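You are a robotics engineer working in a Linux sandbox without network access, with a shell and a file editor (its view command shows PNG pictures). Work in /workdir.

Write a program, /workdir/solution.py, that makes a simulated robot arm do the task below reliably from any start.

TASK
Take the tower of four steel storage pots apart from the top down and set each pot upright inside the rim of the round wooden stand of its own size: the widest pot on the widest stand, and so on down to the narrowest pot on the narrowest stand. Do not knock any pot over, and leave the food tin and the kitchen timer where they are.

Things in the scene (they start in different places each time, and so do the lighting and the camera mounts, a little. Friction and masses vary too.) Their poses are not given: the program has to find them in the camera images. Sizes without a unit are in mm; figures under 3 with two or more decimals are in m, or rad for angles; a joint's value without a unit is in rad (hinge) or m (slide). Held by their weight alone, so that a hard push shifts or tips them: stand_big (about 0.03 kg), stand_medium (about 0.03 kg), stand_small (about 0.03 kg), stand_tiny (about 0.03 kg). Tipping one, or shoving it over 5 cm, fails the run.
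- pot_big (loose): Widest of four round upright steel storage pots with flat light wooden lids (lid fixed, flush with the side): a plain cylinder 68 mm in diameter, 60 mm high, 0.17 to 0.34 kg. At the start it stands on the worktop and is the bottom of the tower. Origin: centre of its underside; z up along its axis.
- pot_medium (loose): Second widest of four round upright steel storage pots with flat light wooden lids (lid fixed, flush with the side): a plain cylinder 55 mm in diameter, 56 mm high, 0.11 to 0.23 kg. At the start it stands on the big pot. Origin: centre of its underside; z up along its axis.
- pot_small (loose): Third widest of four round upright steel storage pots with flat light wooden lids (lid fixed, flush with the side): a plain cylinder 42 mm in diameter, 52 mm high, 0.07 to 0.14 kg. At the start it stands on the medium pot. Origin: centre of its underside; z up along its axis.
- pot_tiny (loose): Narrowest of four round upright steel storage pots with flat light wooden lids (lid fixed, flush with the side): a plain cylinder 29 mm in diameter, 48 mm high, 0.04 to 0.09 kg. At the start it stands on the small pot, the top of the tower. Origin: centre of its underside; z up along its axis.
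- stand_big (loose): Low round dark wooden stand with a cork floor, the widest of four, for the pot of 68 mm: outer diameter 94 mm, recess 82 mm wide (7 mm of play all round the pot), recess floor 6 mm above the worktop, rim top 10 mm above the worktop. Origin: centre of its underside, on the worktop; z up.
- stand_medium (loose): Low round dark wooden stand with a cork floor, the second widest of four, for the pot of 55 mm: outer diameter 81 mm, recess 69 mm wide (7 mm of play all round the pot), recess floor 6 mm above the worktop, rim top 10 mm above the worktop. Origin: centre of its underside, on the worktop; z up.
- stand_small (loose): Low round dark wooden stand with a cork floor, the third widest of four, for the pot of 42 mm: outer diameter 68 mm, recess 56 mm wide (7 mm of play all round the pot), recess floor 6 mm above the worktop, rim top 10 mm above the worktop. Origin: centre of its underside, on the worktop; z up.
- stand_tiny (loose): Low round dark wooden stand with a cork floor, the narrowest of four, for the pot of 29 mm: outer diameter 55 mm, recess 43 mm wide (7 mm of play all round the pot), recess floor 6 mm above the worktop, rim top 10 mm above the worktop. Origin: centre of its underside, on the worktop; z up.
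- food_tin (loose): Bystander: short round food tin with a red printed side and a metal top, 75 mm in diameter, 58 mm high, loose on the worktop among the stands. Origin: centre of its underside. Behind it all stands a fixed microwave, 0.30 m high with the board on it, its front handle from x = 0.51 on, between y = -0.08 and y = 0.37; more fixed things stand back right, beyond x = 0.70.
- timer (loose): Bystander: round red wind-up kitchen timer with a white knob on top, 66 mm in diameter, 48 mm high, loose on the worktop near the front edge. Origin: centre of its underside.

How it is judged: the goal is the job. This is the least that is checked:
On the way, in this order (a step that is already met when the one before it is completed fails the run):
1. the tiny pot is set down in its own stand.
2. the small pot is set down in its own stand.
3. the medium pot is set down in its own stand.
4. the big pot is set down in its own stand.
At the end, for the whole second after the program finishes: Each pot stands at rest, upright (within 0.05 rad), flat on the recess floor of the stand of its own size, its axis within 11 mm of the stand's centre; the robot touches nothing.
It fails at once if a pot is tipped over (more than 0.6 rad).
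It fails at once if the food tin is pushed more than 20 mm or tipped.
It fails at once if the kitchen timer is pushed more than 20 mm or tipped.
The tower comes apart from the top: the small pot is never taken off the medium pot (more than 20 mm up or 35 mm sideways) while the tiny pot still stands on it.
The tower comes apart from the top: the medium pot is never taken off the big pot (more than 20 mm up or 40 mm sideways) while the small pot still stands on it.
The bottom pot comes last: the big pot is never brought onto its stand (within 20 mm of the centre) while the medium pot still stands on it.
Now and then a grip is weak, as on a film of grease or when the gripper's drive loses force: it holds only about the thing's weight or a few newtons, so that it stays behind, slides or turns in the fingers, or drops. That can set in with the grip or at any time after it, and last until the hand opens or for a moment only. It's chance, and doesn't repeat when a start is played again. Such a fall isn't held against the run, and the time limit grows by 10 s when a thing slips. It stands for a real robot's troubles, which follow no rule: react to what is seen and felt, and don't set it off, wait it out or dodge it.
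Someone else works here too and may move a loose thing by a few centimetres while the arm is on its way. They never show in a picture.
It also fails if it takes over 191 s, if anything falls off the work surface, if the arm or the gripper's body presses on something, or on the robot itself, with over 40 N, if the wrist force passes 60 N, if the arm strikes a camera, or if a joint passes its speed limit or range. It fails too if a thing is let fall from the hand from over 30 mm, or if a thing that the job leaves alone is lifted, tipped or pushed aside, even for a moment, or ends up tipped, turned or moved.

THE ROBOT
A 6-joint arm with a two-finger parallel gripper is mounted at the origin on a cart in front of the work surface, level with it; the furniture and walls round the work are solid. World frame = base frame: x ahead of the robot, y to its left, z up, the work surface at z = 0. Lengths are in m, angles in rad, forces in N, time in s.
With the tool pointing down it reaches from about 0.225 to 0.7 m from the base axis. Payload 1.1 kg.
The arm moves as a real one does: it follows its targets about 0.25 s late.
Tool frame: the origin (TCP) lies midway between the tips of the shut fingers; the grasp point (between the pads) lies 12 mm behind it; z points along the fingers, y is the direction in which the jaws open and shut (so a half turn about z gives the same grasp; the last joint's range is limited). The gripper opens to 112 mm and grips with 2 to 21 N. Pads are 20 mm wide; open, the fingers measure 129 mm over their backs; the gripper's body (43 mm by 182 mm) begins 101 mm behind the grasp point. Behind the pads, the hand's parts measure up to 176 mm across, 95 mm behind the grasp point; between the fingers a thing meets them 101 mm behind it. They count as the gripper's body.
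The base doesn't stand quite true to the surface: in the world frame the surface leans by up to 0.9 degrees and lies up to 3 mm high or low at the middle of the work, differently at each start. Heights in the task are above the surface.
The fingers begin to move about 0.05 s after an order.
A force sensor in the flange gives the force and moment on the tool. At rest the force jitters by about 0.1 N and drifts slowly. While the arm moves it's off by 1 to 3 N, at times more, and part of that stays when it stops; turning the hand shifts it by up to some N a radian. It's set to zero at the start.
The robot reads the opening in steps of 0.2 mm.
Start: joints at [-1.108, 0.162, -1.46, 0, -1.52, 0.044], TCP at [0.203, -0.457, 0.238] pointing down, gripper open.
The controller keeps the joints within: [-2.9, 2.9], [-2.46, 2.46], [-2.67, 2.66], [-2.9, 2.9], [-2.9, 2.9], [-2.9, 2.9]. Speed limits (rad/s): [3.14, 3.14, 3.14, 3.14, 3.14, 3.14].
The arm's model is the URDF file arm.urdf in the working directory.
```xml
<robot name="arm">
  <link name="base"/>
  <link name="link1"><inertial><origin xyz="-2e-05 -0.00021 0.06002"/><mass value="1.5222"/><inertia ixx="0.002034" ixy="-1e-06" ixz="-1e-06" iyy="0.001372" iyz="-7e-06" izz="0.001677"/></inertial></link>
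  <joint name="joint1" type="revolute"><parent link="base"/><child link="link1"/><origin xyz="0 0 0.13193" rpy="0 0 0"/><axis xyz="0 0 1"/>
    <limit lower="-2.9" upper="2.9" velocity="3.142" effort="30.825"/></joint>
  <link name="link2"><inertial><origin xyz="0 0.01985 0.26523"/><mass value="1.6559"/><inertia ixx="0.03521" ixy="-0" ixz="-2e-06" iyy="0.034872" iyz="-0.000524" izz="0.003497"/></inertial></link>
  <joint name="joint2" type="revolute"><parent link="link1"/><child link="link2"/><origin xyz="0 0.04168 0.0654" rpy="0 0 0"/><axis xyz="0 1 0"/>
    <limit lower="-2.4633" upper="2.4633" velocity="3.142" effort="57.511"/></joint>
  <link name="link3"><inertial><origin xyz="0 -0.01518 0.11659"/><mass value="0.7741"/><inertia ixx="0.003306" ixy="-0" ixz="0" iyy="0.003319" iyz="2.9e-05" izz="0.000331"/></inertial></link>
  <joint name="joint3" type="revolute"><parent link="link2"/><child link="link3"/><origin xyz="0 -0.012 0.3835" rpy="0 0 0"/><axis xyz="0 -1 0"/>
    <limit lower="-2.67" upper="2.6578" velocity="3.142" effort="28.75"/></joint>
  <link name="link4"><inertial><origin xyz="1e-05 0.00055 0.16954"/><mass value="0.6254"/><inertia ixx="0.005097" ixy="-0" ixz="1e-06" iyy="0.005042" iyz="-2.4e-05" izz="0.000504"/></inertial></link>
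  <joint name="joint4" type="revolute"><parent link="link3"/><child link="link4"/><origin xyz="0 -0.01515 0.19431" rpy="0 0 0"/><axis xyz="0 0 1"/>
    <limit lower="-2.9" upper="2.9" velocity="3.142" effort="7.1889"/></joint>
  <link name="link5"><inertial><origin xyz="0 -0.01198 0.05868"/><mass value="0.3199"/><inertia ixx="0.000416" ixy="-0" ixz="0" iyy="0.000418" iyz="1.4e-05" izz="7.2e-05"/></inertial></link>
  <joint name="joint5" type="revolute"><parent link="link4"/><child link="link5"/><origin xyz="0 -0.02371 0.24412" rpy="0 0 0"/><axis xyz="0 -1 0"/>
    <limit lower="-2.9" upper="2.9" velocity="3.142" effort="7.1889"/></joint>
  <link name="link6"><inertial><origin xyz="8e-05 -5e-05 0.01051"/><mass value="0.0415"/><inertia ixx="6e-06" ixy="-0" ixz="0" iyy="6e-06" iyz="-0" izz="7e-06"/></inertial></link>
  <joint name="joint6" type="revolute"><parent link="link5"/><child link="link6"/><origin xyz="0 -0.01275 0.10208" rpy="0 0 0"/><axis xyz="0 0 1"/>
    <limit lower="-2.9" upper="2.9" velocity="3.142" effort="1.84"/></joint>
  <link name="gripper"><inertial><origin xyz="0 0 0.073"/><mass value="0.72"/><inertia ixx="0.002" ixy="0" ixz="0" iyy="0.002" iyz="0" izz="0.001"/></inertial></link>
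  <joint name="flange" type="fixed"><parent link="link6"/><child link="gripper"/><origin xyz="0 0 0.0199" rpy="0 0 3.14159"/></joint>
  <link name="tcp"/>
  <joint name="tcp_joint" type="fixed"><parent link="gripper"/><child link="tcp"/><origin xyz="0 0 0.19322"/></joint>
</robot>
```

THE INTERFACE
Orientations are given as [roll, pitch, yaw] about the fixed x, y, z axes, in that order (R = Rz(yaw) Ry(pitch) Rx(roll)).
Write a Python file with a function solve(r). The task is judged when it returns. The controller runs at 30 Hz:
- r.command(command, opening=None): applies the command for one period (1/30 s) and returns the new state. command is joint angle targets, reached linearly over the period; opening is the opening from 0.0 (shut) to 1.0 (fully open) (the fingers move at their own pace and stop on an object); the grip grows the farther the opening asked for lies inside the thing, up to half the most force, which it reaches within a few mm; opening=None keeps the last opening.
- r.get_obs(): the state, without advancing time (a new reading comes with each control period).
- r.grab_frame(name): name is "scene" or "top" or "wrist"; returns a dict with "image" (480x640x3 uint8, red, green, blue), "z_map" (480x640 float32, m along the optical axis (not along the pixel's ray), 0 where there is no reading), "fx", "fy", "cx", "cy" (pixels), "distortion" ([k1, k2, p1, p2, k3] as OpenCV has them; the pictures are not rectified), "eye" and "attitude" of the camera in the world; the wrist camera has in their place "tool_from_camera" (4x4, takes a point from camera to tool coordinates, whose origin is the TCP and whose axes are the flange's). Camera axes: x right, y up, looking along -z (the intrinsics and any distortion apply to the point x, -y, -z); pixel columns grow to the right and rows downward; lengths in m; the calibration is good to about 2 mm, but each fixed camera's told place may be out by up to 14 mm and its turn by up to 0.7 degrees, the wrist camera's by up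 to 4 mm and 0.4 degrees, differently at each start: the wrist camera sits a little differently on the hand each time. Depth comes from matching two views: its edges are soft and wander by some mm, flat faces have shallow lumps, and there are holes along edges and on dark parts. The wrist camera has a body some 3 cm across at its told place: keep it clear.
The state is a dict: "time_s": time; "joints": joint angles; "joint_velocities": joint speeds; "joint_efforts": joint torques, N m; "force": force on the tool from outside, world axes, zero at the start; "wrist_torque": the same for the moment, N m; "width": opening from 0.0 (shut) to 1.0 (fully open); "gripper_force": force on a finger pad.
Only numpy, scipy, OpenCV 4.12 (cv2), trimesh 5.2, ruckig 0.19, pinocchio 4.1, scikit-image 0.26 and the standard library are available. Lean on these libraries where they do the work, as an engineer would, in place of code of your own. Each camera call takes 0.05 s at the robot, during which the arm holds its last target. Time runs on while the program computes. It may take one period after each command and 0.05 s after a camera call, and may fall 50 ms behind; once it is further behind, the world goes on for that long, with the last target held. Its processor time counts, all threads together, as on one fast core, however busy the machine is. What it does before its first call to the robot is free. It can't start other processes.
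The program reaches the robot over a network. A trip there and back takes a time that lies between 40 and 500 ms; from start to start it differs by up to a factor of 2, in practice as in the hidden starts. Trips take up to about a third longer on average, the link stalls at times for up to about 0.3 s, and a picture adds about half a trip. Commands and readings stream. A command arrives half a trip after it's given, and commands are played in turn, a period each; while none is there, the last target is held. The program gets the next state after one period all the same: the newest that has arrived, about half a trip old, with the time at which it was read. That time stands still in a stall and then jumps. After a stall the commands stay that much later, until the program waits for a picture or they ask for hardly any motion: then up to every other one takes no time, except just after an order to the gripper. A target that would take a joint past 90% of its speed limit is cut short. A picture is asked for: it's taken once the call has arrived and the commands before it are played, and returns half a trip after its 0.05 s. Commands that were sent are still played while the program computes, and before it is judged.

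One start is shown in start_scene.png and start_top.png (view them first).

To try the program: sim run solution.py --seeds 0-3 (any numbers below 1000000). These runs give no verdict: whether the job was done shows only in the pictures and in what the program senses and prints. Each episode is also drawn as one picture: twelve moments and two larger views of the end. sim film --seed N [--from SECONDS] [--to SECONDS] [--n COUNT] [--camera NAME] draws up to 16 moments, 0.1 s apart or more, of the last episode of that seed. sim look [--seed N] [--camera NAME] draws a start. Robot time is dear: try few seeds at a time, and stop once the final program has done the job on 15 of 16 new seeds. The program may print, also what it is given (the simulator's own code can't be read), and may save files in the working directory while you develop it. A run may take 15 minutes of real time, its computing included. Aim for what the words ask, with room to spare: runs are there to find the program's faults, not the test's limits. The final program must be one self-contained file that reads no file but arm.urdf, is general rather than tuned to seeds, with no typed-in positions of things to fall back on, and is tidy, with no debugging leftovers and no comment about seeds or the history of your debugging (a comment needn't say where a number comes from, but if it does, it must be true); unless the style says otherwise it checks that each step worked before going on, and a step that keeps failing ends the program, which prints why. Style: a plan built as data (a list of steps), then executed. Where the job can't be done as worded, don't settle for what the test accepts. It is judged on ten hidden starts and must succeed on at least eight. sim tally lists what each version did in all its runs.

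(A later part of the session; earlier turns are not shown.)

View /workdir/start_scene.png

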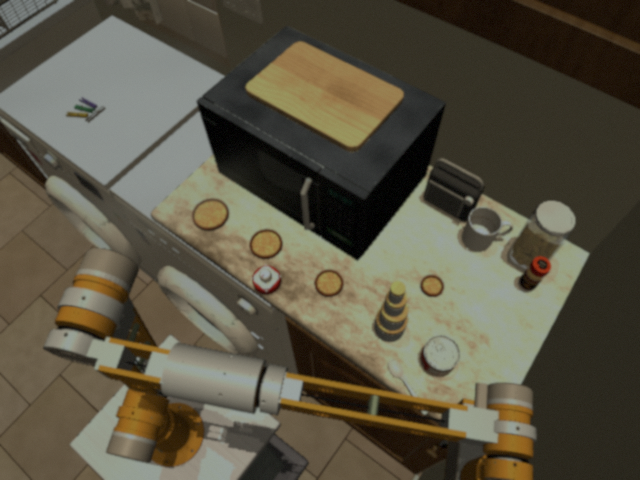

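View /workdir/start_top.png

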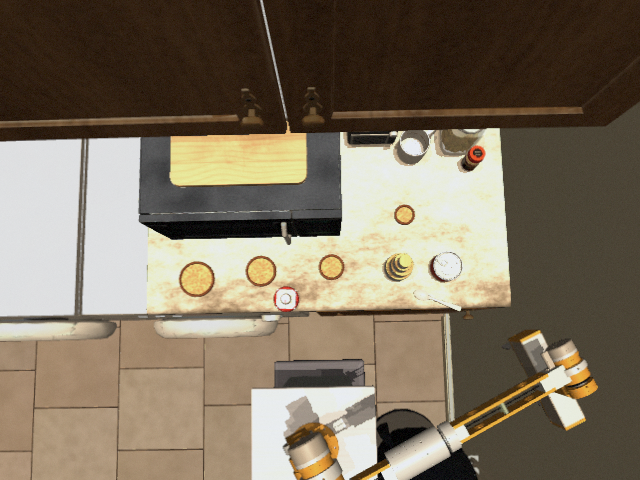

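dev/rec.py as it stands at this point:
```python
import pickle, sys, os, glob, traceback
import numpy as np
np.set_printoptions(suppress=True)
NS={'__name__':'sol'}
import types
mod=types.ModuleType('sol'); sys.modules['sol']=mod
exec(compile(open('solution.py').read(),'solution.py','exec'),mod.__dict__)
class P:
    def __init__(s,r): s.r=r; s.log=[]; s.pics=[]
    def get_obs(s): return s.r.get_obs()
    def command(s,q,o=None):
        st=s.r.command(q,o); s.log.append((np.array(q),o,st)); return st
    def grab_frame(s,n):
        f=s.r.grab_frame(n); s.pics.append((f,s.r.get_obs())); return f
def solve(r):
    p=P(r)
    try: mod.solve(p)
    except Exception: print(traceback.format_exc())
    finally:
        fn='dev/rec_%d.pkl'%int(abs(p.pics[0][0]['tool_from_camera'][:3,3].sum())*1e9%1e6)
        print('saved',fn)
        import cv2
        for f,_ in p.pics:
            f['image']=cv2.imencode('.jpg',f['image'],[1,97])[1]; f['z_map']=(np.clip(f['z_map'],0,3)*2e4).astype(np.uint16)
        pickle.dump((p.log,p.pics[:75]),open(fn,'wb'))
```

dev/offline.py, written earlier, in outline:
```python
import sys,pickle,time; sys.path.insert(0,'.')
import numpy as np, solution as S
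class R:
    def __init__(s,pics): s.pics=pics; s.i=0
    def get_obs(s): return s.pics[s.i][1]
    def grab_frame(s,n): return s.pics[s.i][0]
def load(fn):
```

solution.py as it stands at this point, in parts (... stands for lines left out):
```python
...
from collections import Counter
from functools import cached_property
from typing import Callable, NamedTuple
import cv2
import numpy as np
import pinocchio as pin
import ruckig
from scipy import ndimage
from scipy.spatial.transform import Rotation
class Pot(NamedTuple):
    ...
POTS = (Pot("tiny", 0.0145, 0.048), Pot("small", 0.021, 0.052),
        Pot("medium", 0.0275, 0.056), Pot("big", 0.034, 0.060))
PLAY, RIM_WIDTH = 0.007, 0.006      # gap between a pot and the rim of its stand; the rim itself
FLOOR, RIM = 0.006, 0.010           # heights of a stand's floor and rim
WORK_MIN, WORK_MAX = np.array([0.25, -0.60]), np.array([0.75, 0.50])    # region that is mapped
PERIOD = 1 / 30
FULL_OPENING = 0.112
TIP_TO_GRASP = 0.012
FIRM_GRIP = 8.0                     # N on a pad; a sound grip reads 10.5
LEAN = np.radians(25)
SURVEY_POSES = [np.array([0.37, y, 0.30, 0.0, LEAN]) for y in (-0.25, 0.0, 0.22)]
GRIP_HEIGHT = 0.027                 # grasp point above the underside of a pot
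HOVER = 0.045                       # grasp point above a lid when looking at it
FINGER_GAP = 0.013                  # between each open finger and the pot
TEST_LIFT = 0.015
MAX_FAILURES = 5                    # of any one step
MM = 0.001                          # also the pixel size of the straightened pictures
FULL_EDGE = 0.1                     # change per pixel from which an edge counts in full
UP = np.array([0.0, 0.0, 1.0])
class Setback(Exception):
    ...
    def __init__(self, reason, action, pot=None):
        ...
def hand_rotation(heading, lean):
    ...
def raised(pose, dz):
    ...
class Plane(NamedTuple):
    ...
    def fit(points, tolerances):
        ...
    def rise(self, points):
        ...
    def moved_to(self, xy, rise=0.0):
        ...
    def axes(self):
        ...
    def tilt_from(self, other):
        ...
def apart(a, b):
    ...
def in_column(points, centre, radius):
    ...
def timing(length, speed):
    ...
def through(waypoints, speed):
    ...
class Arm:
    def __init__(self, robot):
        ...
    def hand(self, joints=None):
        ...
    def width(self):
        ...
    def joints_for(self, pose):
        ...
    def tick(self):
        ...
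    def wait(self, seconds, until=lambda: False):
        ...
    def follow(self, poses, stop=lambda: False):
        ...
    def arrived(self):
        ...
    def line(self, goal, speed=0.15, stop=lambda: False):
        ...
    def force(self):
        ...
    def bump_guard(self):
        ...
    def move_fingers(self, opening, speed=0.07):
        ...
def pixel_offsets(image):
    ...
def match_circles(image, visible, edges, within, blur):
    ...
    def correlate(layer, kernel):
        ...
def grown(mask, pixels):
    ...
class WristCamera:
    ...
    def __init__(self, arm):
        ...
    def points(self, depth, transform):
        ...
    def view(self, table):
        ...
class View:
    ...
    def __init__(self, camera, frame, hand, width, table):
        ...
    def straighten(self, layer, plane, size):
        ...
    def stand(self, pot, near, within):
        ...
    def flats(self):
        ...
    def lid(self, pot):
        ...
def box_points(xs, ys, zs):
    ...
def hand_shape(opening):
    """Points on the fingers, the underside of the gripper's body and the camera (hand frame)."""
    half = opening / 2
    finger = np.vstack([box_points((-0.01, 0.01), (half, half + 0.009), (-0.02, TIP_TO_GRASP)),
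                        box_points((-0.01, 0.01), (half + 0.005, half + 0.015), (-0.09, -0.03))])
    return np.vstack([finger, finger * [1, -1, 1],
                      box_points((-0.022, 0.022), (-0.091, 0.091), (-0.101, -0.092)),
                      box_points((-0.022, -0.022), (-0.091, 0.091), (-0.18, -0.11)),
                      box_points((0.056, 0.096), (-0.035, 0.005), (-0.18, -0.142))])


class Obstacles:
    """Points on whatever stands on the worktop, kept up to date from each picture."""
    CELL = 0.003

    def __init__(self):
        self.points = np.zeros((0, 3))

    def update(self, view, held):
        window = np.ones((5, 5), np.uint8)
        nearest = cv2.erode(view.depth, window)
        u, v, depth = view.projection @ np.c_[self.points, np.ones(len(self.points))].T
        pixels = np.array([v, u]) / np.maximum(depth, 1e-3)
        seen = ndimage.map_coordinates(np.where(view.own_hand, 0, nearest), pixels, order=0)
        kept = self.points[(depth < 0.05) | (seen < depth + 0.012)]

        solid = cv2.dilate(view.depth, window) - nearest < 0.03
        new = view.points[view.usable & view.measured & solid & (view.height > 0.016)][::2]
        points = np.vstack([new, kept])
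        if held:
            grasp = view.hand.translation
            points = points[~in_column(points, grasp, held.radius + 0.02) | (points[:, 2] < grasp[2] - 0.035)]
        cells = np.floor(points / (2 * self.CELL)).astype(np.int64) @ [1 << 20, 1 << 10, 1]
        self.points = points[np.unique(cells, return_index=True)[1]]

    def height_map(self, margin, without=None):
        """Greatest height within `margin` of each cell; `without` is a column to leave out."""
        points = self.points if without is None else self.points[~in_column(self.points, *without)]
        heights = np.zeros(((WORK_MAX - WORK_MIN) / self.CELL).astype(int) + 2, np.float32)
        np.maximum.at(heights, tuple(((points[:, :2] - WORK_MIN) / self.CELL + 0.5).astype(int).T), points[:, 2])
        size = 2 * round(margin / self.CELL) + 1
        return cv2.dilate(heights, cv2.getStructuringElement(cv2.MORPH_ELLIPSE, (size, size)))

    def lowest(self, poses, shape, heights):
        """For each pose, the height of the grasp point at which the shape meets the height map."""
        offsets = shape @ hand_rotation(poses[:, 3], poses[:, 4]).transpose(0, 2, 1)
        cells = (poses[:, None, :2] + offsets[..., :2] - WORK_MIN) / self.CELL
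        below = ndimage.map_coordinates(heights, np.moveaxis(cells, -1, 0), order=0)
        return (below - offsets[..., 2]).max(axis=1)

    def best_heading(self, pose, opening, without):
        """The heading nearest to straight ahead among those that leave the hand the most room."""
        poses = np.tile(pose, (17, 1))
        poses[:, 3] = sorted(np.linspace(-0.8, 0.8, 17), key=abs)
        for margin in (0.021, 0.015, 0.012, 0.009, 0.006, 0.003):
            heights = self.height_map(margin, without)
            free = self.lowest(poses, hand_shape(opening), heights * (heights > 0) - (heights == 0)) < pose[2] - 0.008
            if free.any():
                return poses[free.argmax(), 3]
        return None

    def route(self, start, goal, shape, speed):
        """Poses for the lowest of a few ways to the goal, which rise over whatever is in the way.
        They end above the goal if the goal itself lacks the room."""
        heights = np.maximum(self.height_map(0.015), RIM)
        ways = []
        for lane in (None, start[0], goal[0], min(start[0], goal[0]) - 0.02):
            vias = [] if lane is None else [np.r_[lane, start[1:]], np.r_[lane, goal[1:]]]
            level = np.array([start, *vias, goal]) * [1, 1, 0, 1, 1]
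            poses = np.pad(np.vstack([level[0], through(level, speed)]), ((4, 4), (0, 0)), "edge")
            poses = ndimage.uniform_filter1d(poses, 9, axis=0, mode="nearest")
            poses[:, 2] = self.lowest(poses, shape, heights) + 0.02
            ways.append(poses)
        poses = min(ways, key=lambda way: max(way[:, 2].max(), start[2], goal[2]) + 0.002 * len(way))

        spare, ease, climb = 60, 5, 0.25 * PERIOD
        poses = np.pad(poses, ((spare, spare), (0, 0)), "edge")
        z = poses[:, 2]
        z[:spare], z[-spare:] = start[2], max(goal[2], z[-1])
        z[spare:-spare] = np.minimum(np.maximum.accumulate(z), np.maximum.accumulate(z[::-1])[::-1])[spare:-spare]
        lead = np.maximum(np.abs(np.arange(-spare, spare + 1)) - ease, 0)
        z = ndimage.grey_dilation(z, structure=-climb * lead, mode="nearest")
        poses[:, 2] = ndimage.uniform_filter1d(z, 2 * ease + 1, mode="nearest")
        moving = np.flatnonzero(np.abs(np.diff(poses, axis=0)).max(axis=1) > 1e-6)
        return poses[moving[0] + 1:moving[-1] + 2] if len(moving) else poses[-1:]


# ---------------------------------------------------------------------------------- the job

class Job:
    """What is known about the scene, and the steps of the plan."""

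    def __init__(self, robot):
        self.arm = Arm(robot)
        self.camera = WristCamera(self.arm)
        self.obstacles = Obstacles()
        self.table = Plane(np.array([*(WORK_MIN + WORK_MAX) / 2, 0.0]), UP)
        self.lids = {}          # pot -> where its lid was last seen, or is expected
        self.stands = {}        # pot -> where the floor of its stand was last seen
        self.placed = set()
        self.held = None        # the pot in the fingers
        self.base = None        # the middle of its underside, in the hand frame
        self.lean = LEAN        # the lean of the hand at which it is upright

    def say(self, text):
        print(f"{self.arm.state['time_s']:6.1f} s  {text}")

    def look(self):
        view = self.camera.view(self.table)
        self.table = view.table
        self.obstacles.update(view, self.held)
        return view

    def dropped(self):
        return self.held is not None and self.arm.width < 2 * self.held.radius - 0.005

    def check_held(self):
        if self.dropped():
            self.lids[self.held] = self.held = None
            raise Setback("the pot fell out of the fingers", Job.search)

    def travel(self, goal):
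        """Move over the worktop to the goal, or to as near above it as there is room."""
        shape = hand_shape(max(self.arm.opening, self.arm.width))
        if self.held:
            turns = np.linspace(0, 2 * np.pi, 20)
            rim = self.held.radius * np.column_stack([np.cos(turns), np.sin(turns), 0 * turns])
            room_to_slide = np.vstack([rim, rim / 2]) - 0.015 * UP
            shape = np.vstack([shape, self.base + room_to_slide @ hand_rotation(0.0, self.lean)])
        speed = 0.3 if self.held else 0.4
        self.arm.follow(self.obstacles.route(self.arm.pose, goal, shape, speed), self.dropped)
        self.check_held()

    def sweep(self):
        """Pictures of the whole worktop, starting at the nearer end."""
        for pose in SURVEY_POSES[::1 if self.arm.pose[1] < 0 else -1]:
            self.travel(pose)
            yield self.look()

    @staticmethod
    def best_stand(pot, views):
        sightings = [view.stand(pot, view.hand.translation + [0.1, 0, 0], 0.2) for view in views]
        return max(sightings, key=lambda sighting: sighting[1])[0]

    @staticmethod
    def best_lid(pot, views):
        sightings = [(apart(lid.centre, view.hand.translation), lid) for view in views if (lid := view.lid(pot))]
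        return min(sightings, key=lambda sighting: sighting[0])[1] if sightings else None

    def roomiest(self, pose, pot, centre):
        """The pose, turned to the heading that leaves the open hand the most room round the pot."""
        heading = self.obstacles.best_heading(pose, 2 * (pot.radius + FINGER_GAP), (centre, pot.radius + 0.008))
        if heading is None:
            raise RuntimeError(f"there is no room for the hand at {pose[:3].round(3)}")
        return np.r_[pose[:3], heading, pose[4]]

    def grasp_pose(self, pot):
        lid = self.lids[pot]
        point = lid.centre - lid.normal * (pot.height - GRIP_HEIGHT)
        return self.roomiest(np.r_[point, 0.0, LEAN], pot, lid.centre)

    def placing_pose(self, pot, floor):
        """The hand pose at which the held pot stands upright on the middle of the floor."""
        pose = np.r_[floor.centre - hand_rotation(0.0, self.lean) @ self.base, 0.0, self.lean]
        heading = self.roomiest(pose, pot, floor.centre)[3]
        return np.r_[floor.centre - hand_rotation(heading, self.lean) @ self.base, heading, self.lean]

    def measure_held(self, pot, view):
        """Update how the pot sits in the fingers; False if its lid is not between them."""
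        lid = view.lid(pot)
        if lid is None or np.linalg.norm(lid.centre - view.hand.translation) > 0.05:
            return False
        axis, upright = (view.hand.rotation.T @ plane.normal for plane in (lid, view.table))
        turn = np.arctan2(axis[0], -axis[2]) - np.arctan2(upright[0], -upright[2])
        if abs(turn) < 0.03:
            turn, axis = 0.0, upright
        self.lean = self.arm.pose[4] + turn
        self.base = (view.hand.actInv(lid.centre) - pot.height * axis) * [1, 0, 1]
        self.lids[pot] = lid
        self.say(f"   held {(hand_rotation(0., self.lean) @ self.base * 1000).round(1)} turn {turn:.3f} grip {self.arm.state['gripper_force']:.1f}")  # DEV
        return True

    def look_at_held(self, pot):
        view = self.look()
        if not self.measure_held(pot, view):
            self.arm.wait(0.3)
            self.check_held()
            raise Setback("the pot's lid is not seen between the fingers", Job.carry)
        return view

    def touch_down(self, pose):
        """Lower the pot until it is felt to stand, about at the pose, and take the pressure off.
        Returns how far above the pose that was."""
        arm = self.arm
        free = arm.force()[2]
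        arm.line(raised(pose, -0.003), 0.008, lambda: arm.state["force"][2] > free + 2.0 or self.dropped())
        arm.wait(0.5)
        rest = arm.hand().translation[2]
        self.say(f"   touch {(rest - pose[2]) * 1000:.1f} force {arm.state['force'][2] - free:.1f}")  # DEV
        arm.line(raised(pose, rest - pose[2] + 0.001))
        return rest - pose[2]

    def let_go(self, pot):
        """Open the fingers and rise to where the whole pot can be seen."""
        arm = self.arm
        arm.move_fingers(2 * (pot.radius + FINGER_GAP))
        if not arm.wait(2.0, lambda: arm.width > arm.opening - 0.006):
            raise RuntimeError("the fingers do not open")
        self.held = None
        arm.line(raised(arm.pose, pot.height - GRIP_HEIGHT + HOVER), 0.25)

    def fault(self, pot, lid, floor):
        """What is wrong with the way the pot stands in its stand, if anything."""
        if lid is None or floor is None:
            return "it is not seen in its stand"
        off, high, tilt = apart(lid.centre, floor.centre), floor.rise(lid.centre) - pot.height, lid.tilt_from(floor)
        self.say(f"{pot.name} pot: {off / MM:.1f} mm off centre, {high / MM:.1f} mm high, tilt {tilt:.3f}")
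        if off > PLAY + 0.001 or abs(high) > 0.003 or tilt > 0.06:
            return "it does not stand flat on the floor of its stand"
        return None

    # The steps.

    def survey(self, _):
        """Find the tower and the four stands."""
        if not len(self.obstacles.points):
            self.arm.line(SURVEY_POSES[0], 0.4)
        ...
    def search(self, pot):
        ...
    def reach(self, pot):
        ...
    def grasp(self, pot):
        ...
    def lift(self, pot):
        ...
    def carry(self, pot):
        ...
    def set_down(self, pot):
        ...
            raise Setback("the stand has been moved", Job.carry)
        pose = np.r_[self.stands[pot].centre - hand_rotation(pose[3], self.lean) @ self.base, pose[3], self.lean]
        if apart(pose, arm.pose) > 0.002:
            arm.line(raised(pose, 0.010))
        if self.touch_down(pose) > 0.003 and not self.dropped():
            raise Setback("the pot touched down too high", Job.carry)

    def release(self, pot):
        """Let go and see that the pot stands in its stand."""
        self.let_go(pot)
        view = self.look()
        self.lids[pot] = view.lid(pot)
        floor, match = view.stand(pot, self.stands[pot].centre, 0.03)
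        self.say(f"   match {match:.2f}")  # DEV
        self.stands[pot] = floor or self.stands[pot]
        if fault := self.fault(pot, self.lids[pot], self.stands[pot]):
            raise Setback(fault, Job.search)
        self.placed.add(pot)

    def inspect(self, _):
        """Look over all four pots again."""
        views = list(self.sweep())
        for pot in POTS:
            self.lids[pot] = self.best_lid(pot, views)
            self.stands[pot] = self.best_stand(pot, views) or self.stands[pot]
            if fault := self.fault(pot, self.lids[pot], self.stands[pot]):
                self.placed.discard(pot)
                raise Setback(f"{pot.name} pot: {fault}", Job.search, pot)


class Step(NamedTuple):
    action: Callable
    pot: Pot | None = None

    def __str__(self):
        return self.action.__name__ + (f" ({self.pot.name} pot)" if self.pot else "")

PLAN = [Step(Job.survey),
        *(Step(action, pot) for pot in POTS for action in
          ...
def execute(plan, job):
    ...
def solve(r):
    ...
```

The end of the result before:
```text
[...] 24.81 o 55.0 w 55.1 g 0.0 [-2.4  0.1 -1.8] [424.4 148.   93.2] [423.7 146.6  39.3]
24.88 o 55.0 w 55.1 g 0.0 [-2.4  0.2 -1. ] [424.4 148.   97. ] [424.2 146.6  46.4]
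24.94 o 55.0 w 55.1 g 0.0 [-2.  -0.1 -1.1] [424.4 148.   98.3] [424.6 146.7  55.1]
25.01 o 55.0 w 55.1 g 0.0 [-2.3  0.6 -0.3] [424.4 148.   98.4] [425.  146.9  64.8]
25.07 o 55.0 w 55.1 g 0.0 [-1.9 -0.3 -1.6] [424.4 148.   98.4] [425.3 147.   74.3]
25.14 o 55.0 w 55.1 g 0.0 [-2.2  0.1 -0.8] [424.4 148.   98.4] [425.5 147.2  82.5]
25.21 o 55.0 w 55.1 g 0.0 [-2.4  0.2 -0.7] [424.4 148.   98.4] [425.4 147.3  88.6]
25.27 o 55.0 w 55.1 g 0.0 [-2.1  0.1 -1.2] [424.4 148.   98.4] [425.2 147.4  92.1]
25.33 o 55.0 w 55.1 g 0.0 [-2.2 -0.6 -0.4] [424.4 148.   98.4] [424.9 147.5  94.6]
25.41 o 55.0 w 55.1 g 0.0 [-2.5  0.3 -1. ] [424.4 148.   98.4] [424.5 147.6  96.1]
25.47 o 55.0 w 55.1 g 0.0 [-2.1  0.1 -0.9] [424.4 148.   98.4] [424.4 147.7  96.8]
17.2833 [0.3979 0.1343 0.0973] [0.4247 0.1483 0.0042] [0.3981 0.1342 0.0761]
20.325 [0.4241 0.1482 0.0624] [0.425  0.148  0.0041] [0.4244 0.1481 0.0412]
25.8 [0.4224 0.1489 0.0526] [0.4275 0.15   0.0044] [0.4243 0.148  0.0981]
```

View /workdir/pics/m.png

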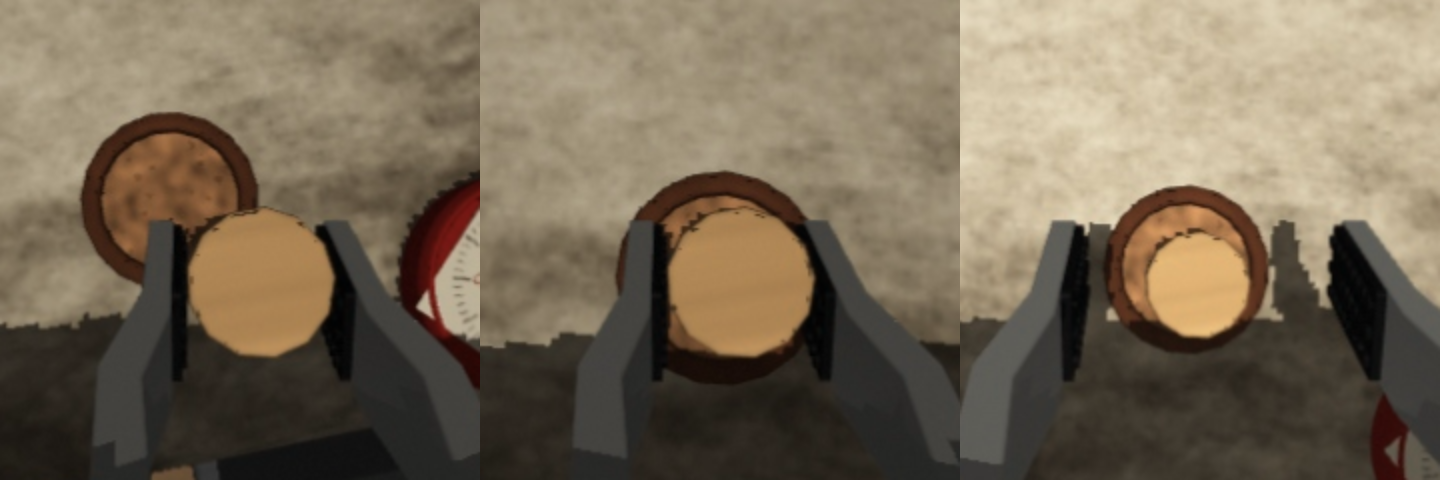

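```bash
cd /workdir; cat > dev/ed.py <<'E'
s=open('solution.py').read()
def rep(a,b):
    global s
    assert s.count(a)==1,(s.count(a),a); s=s.replace(a,b)
def between(a,b,new):
    global s
    i=s.index(a); k=s.index(b,i); s=s[:i]+new+s[k:]
def save(): open('solution.py','w').write(s)
E
python - <<'E'
exec(open('dev/ed.py').read())
between("    def touch_down(self","    def let_go",'''    def touch_down(self, pose):
        """Lower the pot to the pose, then a millimetre at a time until it is felt to stand:
        pressing harder bends the arm and drags the stand. Returns the height left above the pose."""
        arm = self.arm
        free = arm.force()[2]
        for depth in range(4):
            arm.line(raised(pose, -depth * MM), 0.02)
            arm.wait(0.2)
            if arm.force()[2] > free + 1.0 or self.dropped():
                break
        left = arm.hand().translation[2] - pose[2]
        self.say(f"   touch {left * 1000:.1f} depth {depth} force {arm.state['force'][2] - free:.1f}")  # DEV
        arm.line(raised(pose, left))
        return left

''')
between("    def fault(self","    # The steps.",'''    def check_placed(self, pot):
        """From just above it, see that the pot stands flat on the floor of its stand."""
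        self.placed.discard(pot)
        view = self.look()
        lid = self.lids[pot] = view.lid(pot)
        floor = self.stands[pot] = view.stand(pot, self.stands[pot].centre, 0.05)[0] or self.stands[pot]
        if lid is None:
            raise Setback(f"the {pot.name} pot is not seen in its stand", Job.search, pot)
        off, high, tilt = apart(lid.centre, floor.centre), floor.rise(lid.centre) - pot.height, lid.tilt_from(floor)
        report = f"{pot.name} pot: {off / MM:.1f} mm off centre, {high / MM:+.1f} mm high, tilt {tilt:.3f}"
        if off > PLAY + MM or abs(high) > 0.002 or tilt > 0.05:
            raise Setback(report, Job.search, pot)
        self.say(report)
        self.placed.add(pot)

''')
between("    def release(self","class Step(",'''    def release(self, pot):
        """Let go and see that the pot stands in its stand."""
        self.let_go(pot)
        self.check_placed(pot)

    def inspect(self, _):
        """Visit the pots that were set down earlier, in case they have been disturbed since."""
        for pot in sorted(POTS[:-1], key=lambda pot: self.lids[pot].centre[1]):
            self.travel(np.r_[self.lids[pot].centre + HOVER * UP, 0.0, LEAN])
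            self.check_placed(pot)


''')
save()
E
sim run dev/rec.py --seeds 6-11 > dev/out.txt; grep -vE "held|last look|  lid |  stand [tsb]|  stand me" dev/out.txt
```

```text
seed 6: ran (94.21 s, 2.08 s of it while the program computed)
  peaks (forces smoothed over 0.04 s; joint_speed as a share of its limit): {'wrist_N': 6.02, 'joint_speed': 0.56}
  printed:
      12.8 s     grasp heading 0.0 shift [-0.3 -0.  -0. ]
      18.4 s     stand moved [-0.5  0.5 -0.4] match 0.62 z 0.077
      25.6 s     touch 0.5 depth 1 force 6.1
      28.4 s  tiny pot: 0.8 mm off centre, +0.1 mm high, tilt 0.007
      33.2 s     grasp heading 0.0 shift [ 0.1 -0.7 -0.1]
      38.2 s     stand moved [-0.  -0.2  0.7] match 0.57 z 0.087
      42.8 s     touch 0.5 depth 0 force 1.3
      45.8 s  small pot: 0.8 mm off centre, +0.2 mm high, tilt 0.001
      50.2 s     grasp heading 0.0 shift [ 0.4  0.2 -0. ]
      56.1 s     stand moved [-0.5 -0.5  0.3] match 0.49 z 0.094
      60.7 s     touch 0.6 depth 0 force 1.7
      63.5 s  medium pot: 0.8 mm off centre, +0.1 mm high, tilt 0.001
      68.8 s     grasp heading 0.0 shift [-0.3  0.2 -0. ]
      75.8 s     stand moved [ 2.  -0.2  1.8] match 0.46 z 0.073
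      83.1 s     touch 0.4 depth 1 force 8.1
      85.9 s  big pot: 0.0 mm off centre, +0.2 mm high, tilt 0.002
      88.2 s  medium pot: 0.5 mm off centre, +0.2 mm high, tilt 0.000
      90.4 s  tiny pot: 0.5 mm off centre, +0.1 mm high, tilt 0.009
      92.7 s  small pot: 0.5 mm off centre, +0.1 mm high, tilt 0.004
      92.7 s  done: each pot stands in its own stand
    saved dev/rec_300354.pkl
seed 7: ran (97.67 s, 2.29 s of it while the program computed)
  peaks (forces smoothed over 0.04 s; joint_speed as a share of its limit): {'wrist_N': 3.29, 'joint_speed': 0.56}
  printed:
      14.2 s     grasp heading 0.0 shift [ 0.7  0.3 -0.3]
      19.7 s     stand moved [3.5 1.  0.6] match 0.68 z 0.073
      25.2 s     touch 0.1 depth 1 force 2.4
      28.1 s  tiny pot: 1.1 mm off centre, -0.2 mm high, tilt 0.009
      32.9 s     grasp heading 0.0 shift [ 0.5  0.4 -0.5]
      38.6 s     stand moved [ 1.5  1.  -0.6] match 0.54 z 0.076
      44.1 s     touch -0.1 depth 1 force 1.8
      47.0 s  small pot: 0.5 mm off centre, -0.3 mm high, tilt 0.009
      51.8 s     grasp heading 0.0 shift [ 1.9  1.2 -0.4]
      58.7 s     stand moved [-0.3 -0.7 -1.2] match 0.48 z 0.092
      64.2 s     touch 0.0 depth 1 force 3.2
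      67.1 s  medium pot: 1.6 mm off centre, -0.3 mm high, tilt 0.001
      72.4 s     grasp heading 0.0 shift [ 1.   1.  -0.5]
      79.1 s     stand moved [-1.   1.7 -0.6] match 0.41 z 0.098
      84.4 s     touch -0.2 depth 1 force 1.7
      87.4 s  big pot: 1.3 mm off centre, -0.2 mm high, tilt 0.001
      91.1 s  tiny pot: 0.7 mm off centre, -0.3 mm high, tilt 0.009
      93.8 s  small pot: 0.3 mm off centre, -0.2 mm high, tilt 0.006
      96.1 s  medium pot: 1.7 mm off centre, -0.3 mm high, tilt 0.001
      96.1 s  done: each pot stands in its own stand
    saved dev/rec_300697.pkl
seed 8: ran (117.19 s, 2.21 s of it while the program computed)
  peaks (forces smoothed over 0.04 s; joint_speed as a share of its limit): {'wrist_N': 5.57, 'joint_speed': 0.57}; upsets: ['stand_tiny was moved 16 mm at 17.6 s']
  printed:
      13.2 s     grasp heading 0.0 shift [-0.3  0.2 -0.2]
      19.1 s     stand moved [ 9.7 13.3 -0.4] match 0.82 z 0.074
      24.4 s     touch 0.3 depth 1 force 3.7
      27.5 s  tiny pot: 0.6 mm off centre, +0.0 mm high, tilt 0.015
      32.5 s     grasp heading 0.0 shift [-0.2 -0.5 -0.4]
      38.8 s     stand moved [-0.5  0.  -0.1] match 0.56 z 0.074
      43.4 s     touch 0.2 depth 0 force 1.2
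      46.3 s  small pot: 0.8 mm off centre, -0.0 mm high, tilt 0.004
      51.8 s     grasp heading 0.0 shift [-0.1 -0.5 -0.4]
      56.3 s  lift (medium pot): the pot slips: it rose 0 mm, grip 10.5 N
      60.0 s     grasp heading 0.0 shift [-0.   0.5 -0.1]
      66.9 s     stand moved [1.5 1.  0.7] match 0.51 z 0.072
      72.3 s     touch 0.2 depth 1 force 3.3
      75.3 s  medium pot: 0.7 mm off centre, -0.0 mm high, tilt 0.004
      81.4 s     grasp heading 0.0 shift [-0.  -0.4 -0.2]
      86.5 s     stand moved [-1.7  2.3  0.1] match 0.40 z 0.088
      92.1 s     touch -0.0 depth 1 force 2.9
      95.1 s  release (big pot): the big pot is not seen in its stand
      99.2 s  reach (big pot): the pot is not where it was
     103.3 s  reach (big pot): the pot is not where it was
     107.4 s  reach (big pot): the pot is not where it was
     111.5 s  reach (big pot): the pot is not where it was
     115.5 s  reach (big pot): the pot is not where it was
    Stopped: reach (big pot) keeps failing: the pot is not where it was
    saved dev/rec_305692.pkl
seed 9: ran (99.78 s, 2.52 s of it while the program computed)
  peaks (forces smoothed over 0.04 s; joint_speed as a share of its limit): {'wrist_N': 5.55, 'joint_speed': 0.67}; upsets: ['stand_tiny was moved 22 mm at 17.9 s']
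  printed:
      14.1 s     grasp heading 0.4 shift [-0.3 -0.3 -0.6]
      19.1 s     stand moved [-17.   -8.7  -1.2] match 0.44 z 0.107
      25.3 s     touch -0.7 depth 2 force 4.1
      27.9 s  tiny pot: 1.3 mm off centre, -0.4 mm high, tilt 0.021
      33.7 s     grasp heading -0.6 shift [-0.3  0.8 -1.4]
      40.0 s     stand moved [-2.   2.7 -1.6] match 0.55 z 0.075
      47.7 s     touch -0.6 depth 2 force 7.1
      50.4 s  small pot: 0.5 mm off centre, -0.4 mm high, tilt 0.002
      56.2 s     grasp heading 0.2 shift [ 0.2 -0.4 -0.8]
      61.7 s     stand moved [-1.5  0.5 -1.6] match 0.49 z 0.085
      66.6 s     touch -0.5 depth 1 force 1.9
      69.2 s  medium pot: 0.6 mm off centre, -0.4 mm high, tilt 0.003
      75.5 s     grasp heading 0.0 shift [ 0.2 -0.2 -0.9]
      81.7 s     stand moved [-1.7  1.3 -1.7] match 0.41 z 0.090
      87.5 s     touch -0.7 depth 2 force 5.3
      90.2 s  big pot: 0.3 mm off centre, -0.4 mm high, tilt 0.002
      93.6 s  tiny pot: 1.7 mm off centre, -0.3 mm high, tilt 0.001
      95.7 s  medium pot: 0.8 mm off centre, -0.4 mm high, tilt 0.005
      98.2 s  small pot: 0.5 mm off centre, -0.3 mm high, tilt 0.008
      98.2 s  done: each pot stands in its own stand
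    saved dev/rec_300974.pkl
seed 10: ran (72.41 s, 1.85 s of it while the program computed)
  peaks (forces smoothed over 0.04 s; joint_speed as a share of its limit): {'wrist_N': 5.54, 'joint_speed': 0.59}
  printed:
      14.5 s     grasp heading 0.0 shift [-0.1  0.   0.1]
      20.2 s     stand moved [ 1.  -0.2  1.5] match 0.70 z 0.083
      25.1 s     touch 0.7 depth 0 force 1.6
      28.2 s  tiny pot: 0.4 mm off centre, +0.2 mm high, tilt 0.008
      33.0 s     grasp heading 0.0 shift [ 0.6 -0.3  0.1]
      39.4 s     stand moved [-1.5 -0.5  0.5] match 0.59 z 0.073
      45.1 s     touch 0.4 depth 1 force 4.5
      48.2 s  small pot: 0.9 mm off centre, +0.2 mm high, tilt 0.007
      54.7 s     grasp heading -0.1 shift [ 0.  -0.5 -0.2]
      61.0 s     stand moved [0.5 0.5 1.5] match 0.50 z 0.090
      67.8 s     touch 0.1 depth 1 force 2.5
      70.8 s  medium pot: 1.2 mm off centre, +0.2 mm high, tilt 0.006
    Stopped: there is no room for the hand at [ 0.437 -0.205  0.024]
    saved dev/rec_299323.pkl
seed 11: ran (91.68 s, 2.35 s of it while the program computed)
  peaks (forces smoothed over 0.04 s; joint_speed as a share of its limit): {'wrist_N': 5.52, 'joint_speed': 0.56}
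  printed:
      12.3 s     grasp heading 0.0 shift [-0.1  0.1 -0.2]
      18.3 s     stand moved [1.5 2.5 1.5] match 0.73 z 0.072
      25.8 s     touch 0.6 depth 1 force 5.4
      28.5 s  tiny pot: 0.4 mm off centre, +0.2 mm high, tilt 0.002
      33.7 s     grasp heading 0.0 shift [ 0.1  0.1 -0. ]
      38.7 s     stand moved [0.5 2.  0.5] match 0.58 z 0.072
      43.1 s     touch 0.7 depth 0 force 2.2
      45.8 s  small pot: 0.3 mm off centre, +0.2 mm high, tilt 0.007
      50.1 s     grasp heading 0.0 shift [0.6 0.9 0.1]
      56.5 s     stand moved [2.  0.5 0.9] match 0.54 z 0.072
      61.4 s     touch 0.7 depth 0 force 1.9
      64.2 s  medium pot: 2.1 mm off centre, +0.2 mm high, tilt 0.002
      69.4 s     grasp heading 0.0 shift [-0.5  1.5  0.1]
      74.7 s     stand moved [-1.3  0.   0.9] match 0.44 z 0.082
      79.1 s     touch 0.5 depth 0 force 1.3
      81.9 s  big pot: 1.6 mm off centre, +0.3 mm high, tilt 0.000
      85.3 s  medium pot: 1.4 mm off centre, +0.2 mm high, tilt 0.003
      87.5 s  tiny pot: 0.6 mm off centre, +0.2 mm high, tilt 0.004
      90.2 s  small pot: 0.2 mm off centre, +0.1 mm high, tilt 0.001
      90.2 s  done: each pot stands in its own stand
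    saved dev/rec_304645.pkl
seed 6 drawn, picture: /workdir/pics/film_13_6.png
seed 7 drawn, picture: /workdir/pics/film_13_7.png
seed 8 drawn, picture: /workdir/pics/film_13_8.png
seed 9 drawn, picture: /workdir/pics/film_13_9.png
seed 10 drawn, picture: /workdir/pics/film_13_10.png
seed 11 drawn, picture: /workdir/pics/film_13_11.png
6 run
```

```bash
cd /workdir; cat > dev/cloud.py <<'E'
import sys; sys.path[:0]=['dev','.']
from offline import *
import cv2
r,j,log=load(sys.argv[1]); ts=list(map(float,sys.argv[2:])); rows=[]
for r.i in range(1,len(r.pics)):
    s=r.get_obs(); j.held=min(S.POTS,key=lambda p:abs(2*p.radius-s['width']*.112)) if s['gripper_force']>1 else None
    v=j.look()
    if ts and s['time_s']>=ts[0]:
        ts.pop(0)
        h=j.obstacles.height_map(.003)[::-1,::-1]
        c=cv2.applyColorMap(np.clip(h/.3*255,0,255).astype(np.uint8),cv2.COLORMAP_TURBO);c[h==0]=0
        c=cv2.resize(c,(1056,480),interpolation=cv2.INTER_NEAREST)
        rows.append(np.hstack([v.image[...,::-1],c])); print(r.i,s['time_s'])
cv2.imwrite('pics/m.png',np.vstack(rows))
E
python dev/cloud.py dev/rec_299323.pkl 7.5 53 70; python dev/offline.py dev/rec_305692.pkl 30 31 32 33 34 | grep -v stand
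```

View /workdir/pics/m.png

```text
3 8.4417
17 54.7083
21 70.8167
[ 0.07587783 -0.01261841 -0.16156728] [ 0.07587783 -0.01461624 -0.17356728]
--- 30 95.1 [0.456 0.124 0.111] 0.040s 2282 1
  lid tiny [444.9 -25.4  54.8] 0.006 53.8 [(1.0, 0.8)] 0.005s
--- 31 97.1 [0.456 0.124 0.25 ] 0.035s 4679 1
  lid big [457.7 124.5  66.9] 0.002 66.0 [(1.0, 0.92)] 0.007s
--- 32 99.2 [0.458 0.124 0.112] 0.032s 4872 1
  lid tiny [444.5 -25.6  54.6] 0.013 53.9 [(1.0, 0.81)] 0.004s
--- 33 101.2 [0.458 0.124 0.25 ] 0.033s 5096 1
  lid big [457.5 124.2  66.9] 0.009 66.0 [(1.0, 0.87)] 0.007s
--- 34 103.3 [0.458 0.124 0.112] 0.033s 5155 1
  lid tiny [444.7 -25.5  54.6] 0.016 53.9 [(1.0, 0.81)] 0.004s
```

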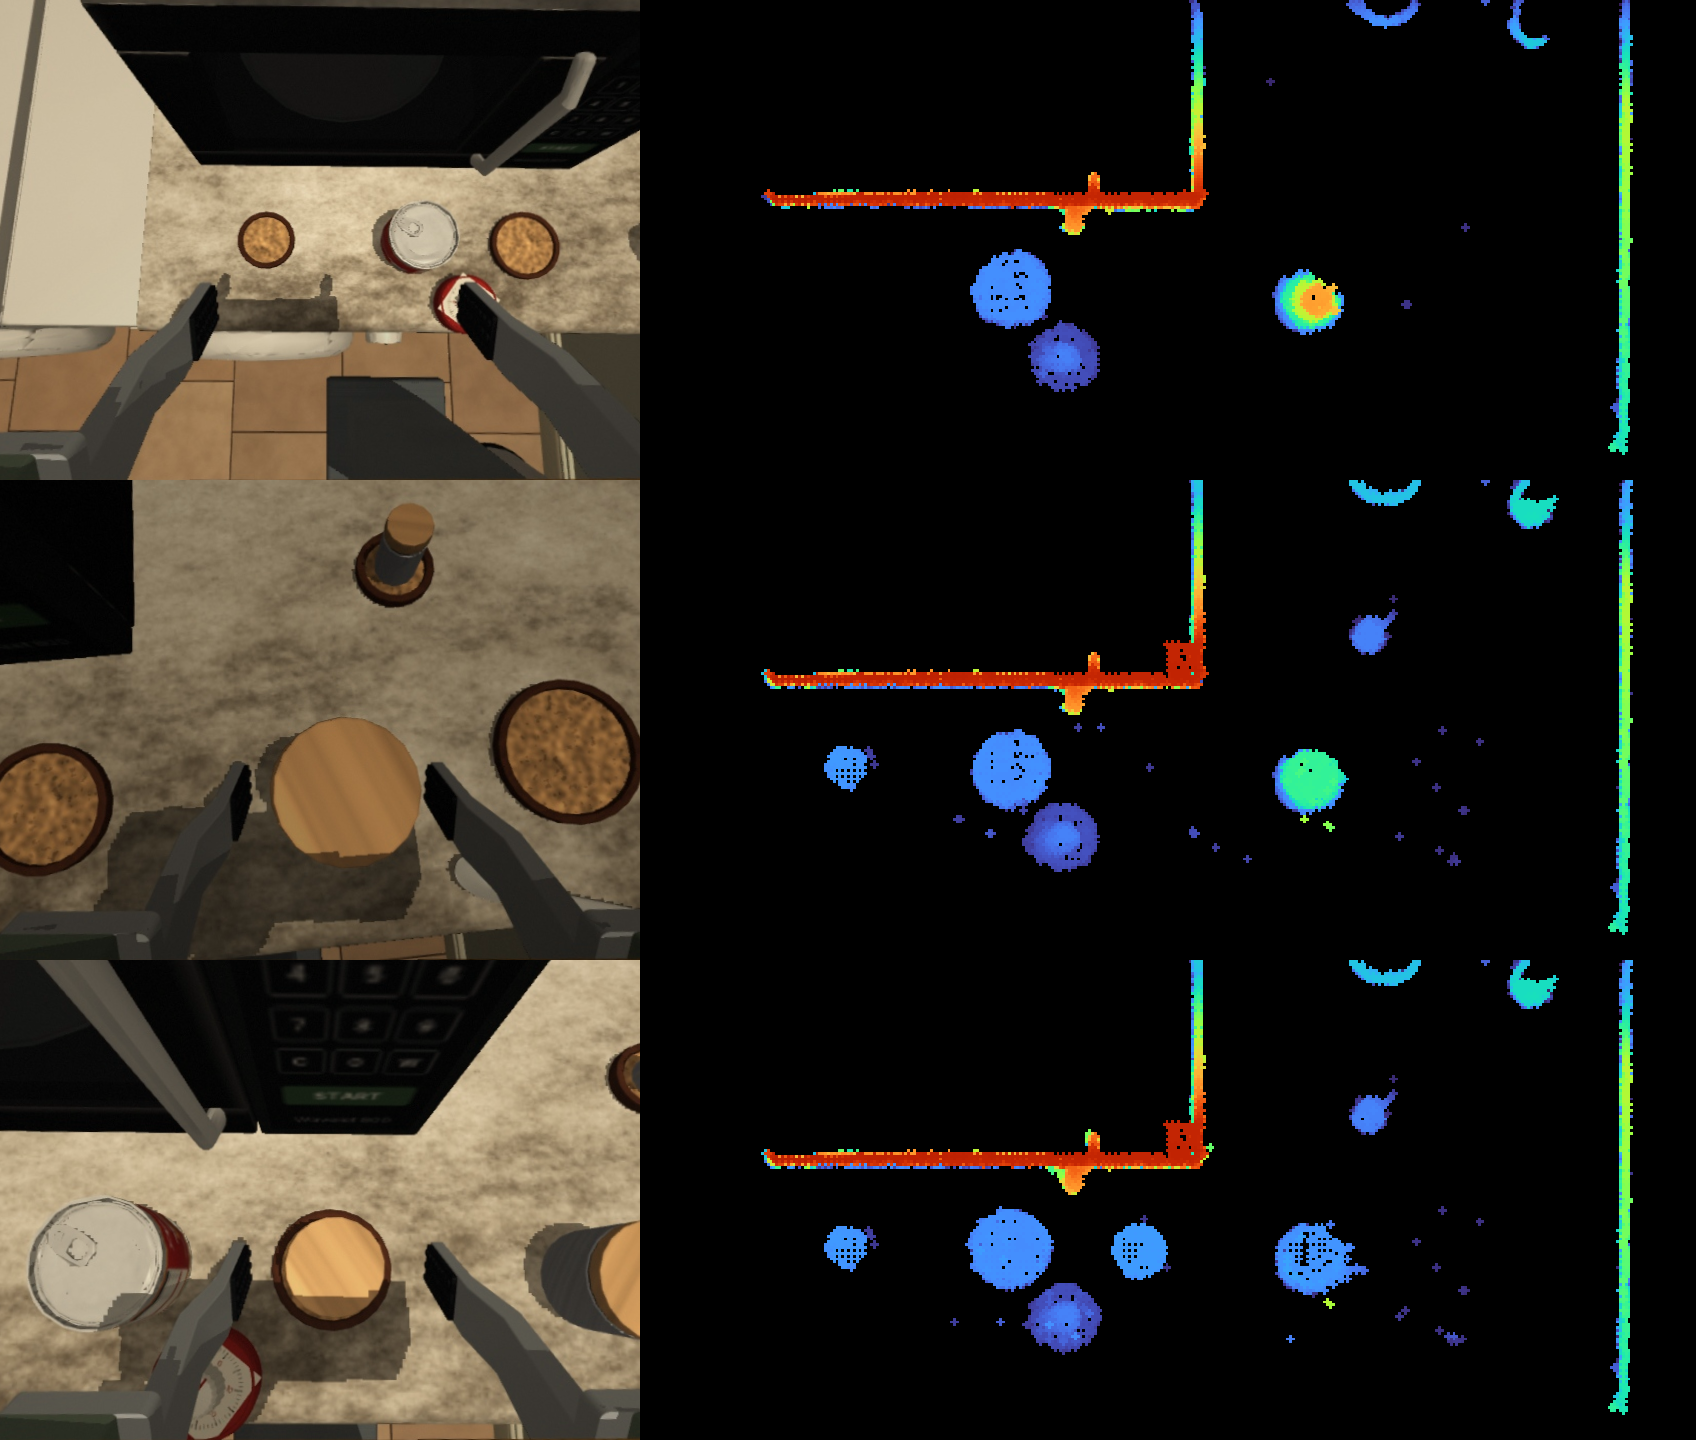

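```bash
cd /workdir; cat > dev/col.py <<'E'
import sys,glob; sys.path[:0]=['dev','.']
from offline import *
import cv2
for fn in sorted(glob.glob('dev/rec_*.pkl')):
  try: r,j,log=load(fn)
  except Exception: continue
  L=[];T=[]
  for r.i in range(1,min(34,len(r.pics))):
    v=j.look()
    smooth = cv2.GaussianBlur(v.height, (0, 0), 1.5)
    slope = np.hypot(*np.gradient(smooth)) / v.pixel_size
    level = v.usable & (slope < 0.7) & (v.height > .04)&(v.height<.25)
    n,lab=cv2.connectedComponents((~S.grown(~level, 2)).astype(np.uint8))
    ar=np.bincount(lab.ravel(), v.pixel_size.ravel() ** 2)
    im=v.image.astype(float)+1;b=im[...,2]/im[...,0];wm=v.usable&(abs(v.height)<.003);w=np.median(b[wm])
    for k in range(1,n):
        if ar[k]<3e-4: continue
        m=lab==k;h=np.median(v.height[m])
        (T if .0555<h<.0585 or (abs(h-.056)<.003 and ar[k]>1e-3 and h>.0545) else L).append((round(np.median(b[m])/w,2),r.i,round(float(h),3),round(ar[k]*1e3,1),np.median(im[m],0).astype(int).tolist(),np.median(im[wm],0).astype(int).tolist()))
  print(fn);print(' lids',[tuple(map(str,x)) for x in sorted(L)[-3:]]);print(' tin',[tuple(map(str,x)) for x in sorted(T)[:2]])
r,j,log=load('dev/rec_305692.pkl');ims=[]
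for r.i in(30,31):ims.append(j.look().image[...,::-1])
cv2.imwrite('pics/m.png',np.hstack(ims))
E
python dev/col.py
```

View /workdir/pics/m.png

```text
dev/rec_299276.pkl
 lids [('1.14', '23', '0.055', '0.4', '[110, 114, 103]', '[112, 112, 92]'), ('1.19', '21', '0.055', '0.5', '[201, 206, 189]', '[204, 195, 163]'), ('1.24', '32', '0.055', '0.6', '[119, 123, 111]', '[122, 114, 92]')]
 tin [('0.62', '15', '0.058', '0.8', '[185, 149, 95]', '[186, 184, 154]'), ('0.69', '29', '0.058', '0.6', '[188, 167, 106]', '[188, 187, 156]')]
dev/rec_299323.pkl
 lids [('0.66', '21', '0.062', '1.6', '[223, 168, 102]', '[181, 160, 125]'), ('1.14', '1', '0.055', '0.5', '[133, 123, 105]', '[148, 131, 104]'), ('1.14', '4', '0.055', '0.8', '[135, 125, 107]', '[147, 130, 102]')]
 tin [('0.63', '15', '0.058', '0.8', '[209, 156, 94]', '[190, 170, 134]'), ('1.15', '15', '0.055', '1.5', '[192, 180, 156]', '[190, 170, 134]')]
dev/rec_300354.pkl
 lids [('0.75', '9', '0.054', '0.3', '[167, 150, 97]', '[160, 149, 124]'), ('1.19', '21', '0.055', '0.3', '[120, 121, 112]', '[119, 113, 94]'), ('1.19', '28', '0.055', '0.4', '[124, 125, 115]', '[122, 116, 96]')]
 tin [('0.65', '17', '0.058', '0.4', '[146, 122, 77]', '[149, 144, 121]'), ('0.66', '18', '0.058', '0.8', '[148, 125, 79]', '[150, 146, 122]')]
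dev/rec_300697.pkl
 lids [('1.16', '17', '0.054', '1.5', '[113, 107, 98]', '[116, 105, 87]'), ('1.16', '18', '0.054', '2.4', '[112, 107, 97]', '[115, 105, 87]'), ('1.18', '13', '0.055', '0.8', '[146, 139, 127]', '[137, 123, 100]')]
 tin [('0.7', '15', '0.058', '0.8', '[212, 179, 113]', '[191, 173, 145]'), ('0.7', '29', '0.058', '0.8', '[216, 183, 116]', '[194, 176, 147]')]
dev/rec_300932.pkl
 lids [('0.73', '21', '0.062', '1.7', '[239, 201, 133]', '[199, 183, 152]'), ('1.13', '2', '0.055', '0.9', '[197, 190, 173]', '[204, 189, 159]'), ('1.13', '29', '0.055', '0.9', '[195, 188, 171]', '[201, 185, 156]')]
 tin [('0.64', '28', '0.058', '0.6', '[178, 136, 87]', '[161, 148, 123]'), ('0.65', '19', '0.058', '0.4', '[162, 123, 77]', '[138, 125, 102]')]
dev/rec_300974.pkl
 lids [('1.17', '21', '0.054', '3.5', '[137, 131, 118]', '[132, 119, 97]'), ('1.17', '29', '0.054', '3.5', '[135, 130, 117]', '[132, 120, 98]'), ('1.32', '2', '0.054', '2.8', '[197, 201, 200]', '[187, 171, 142]')]
 tin [('0.59', '25', '0.058', '0.9', '[131, 93, 58]', '[132, 121, 99]'), ('0.62', '27', '0.058', '0.9', '[189, 139, 89]', '[183, 167, 139]')]
dev/rec_304053.pkl
 lids [('0.82', '12', '0.183', '0.9', '[236, 230, 151]', '[234, 225, 184]'), ('0.83', '5', '0.216', '0.4', '[242, 237, 162]', '[240, 233, 195]'), ('0.83', '6', '0.231', '0.4', '[242, 237, 162]', '[240, 232, 193]')]
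 tin [('0.64', '15', '0.058', '0.8', '[133, 124, 73]', '[133, 139, 114]'), ('0.65', '28', '0.058', '0.5', '[165, 152, 91]', '[165, 171, 139]')]
dev/rec_304645.pkl
 lids [('0.79', '16', '0.116', '1.6', '[252, 225, 154]', '[217, 196, 164]'), ('1.22', '30', '0.055', '0.4', '[242, 236, 227]', '[183, 165, 141]'), ('1.24', '15', '0.055', '0.4', '[243, 238, 228]', '[178, 161, 137]')]
 tin [('0.62', '16', '0.058', '0.8', '[180, 131, 85]', '[217, 196, 164]'), ('0.64', '15', '0.058', '0.8', '[196, 145, 95]', '[178, 161, 137]')]
dev/rec_304944.pkl
 lids [('1.16', '16', '0.054', '2.0', '[194, 186, 168]', '[190, 172, 142]'), ('1.16', '21', '0.054', '2.9', '[137, 130, 117]', '[131, 118, 95]'), ('1.17', '22', '0.055', '0.4', '[175, 168, 151]', '[169, 152, 125]')]
 tin [('0.62', '15', '0.058', '0.8', '[194, 147, 91]', '[169, 153, 126]'), ('0.64', '25', '0.058', '0.9', '[169, 130, 79]', '[130, 116, 94]')]
dev/rec_305692.pkl
 lids [('0.85', '31', '0.066', '2.3', '[243, 237, 159]', '[241, 230, 187]'), ('0.89', '30', '0.066', '2.7', '[242, 242, 165]', '[240, 228, 183]'), ('0.89', '32', '0.066', '2.7', '[243, 242, 166]', '[240, 229, 184]')]
 tin [('0.74', '15', '0.058', '0.8', '[140, 124, 72]', '[137, 129, 97]'), ('1.13', '1', '0.055', '2.9', '[158, 164, 140]', '[156, 159, 123]')]
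```

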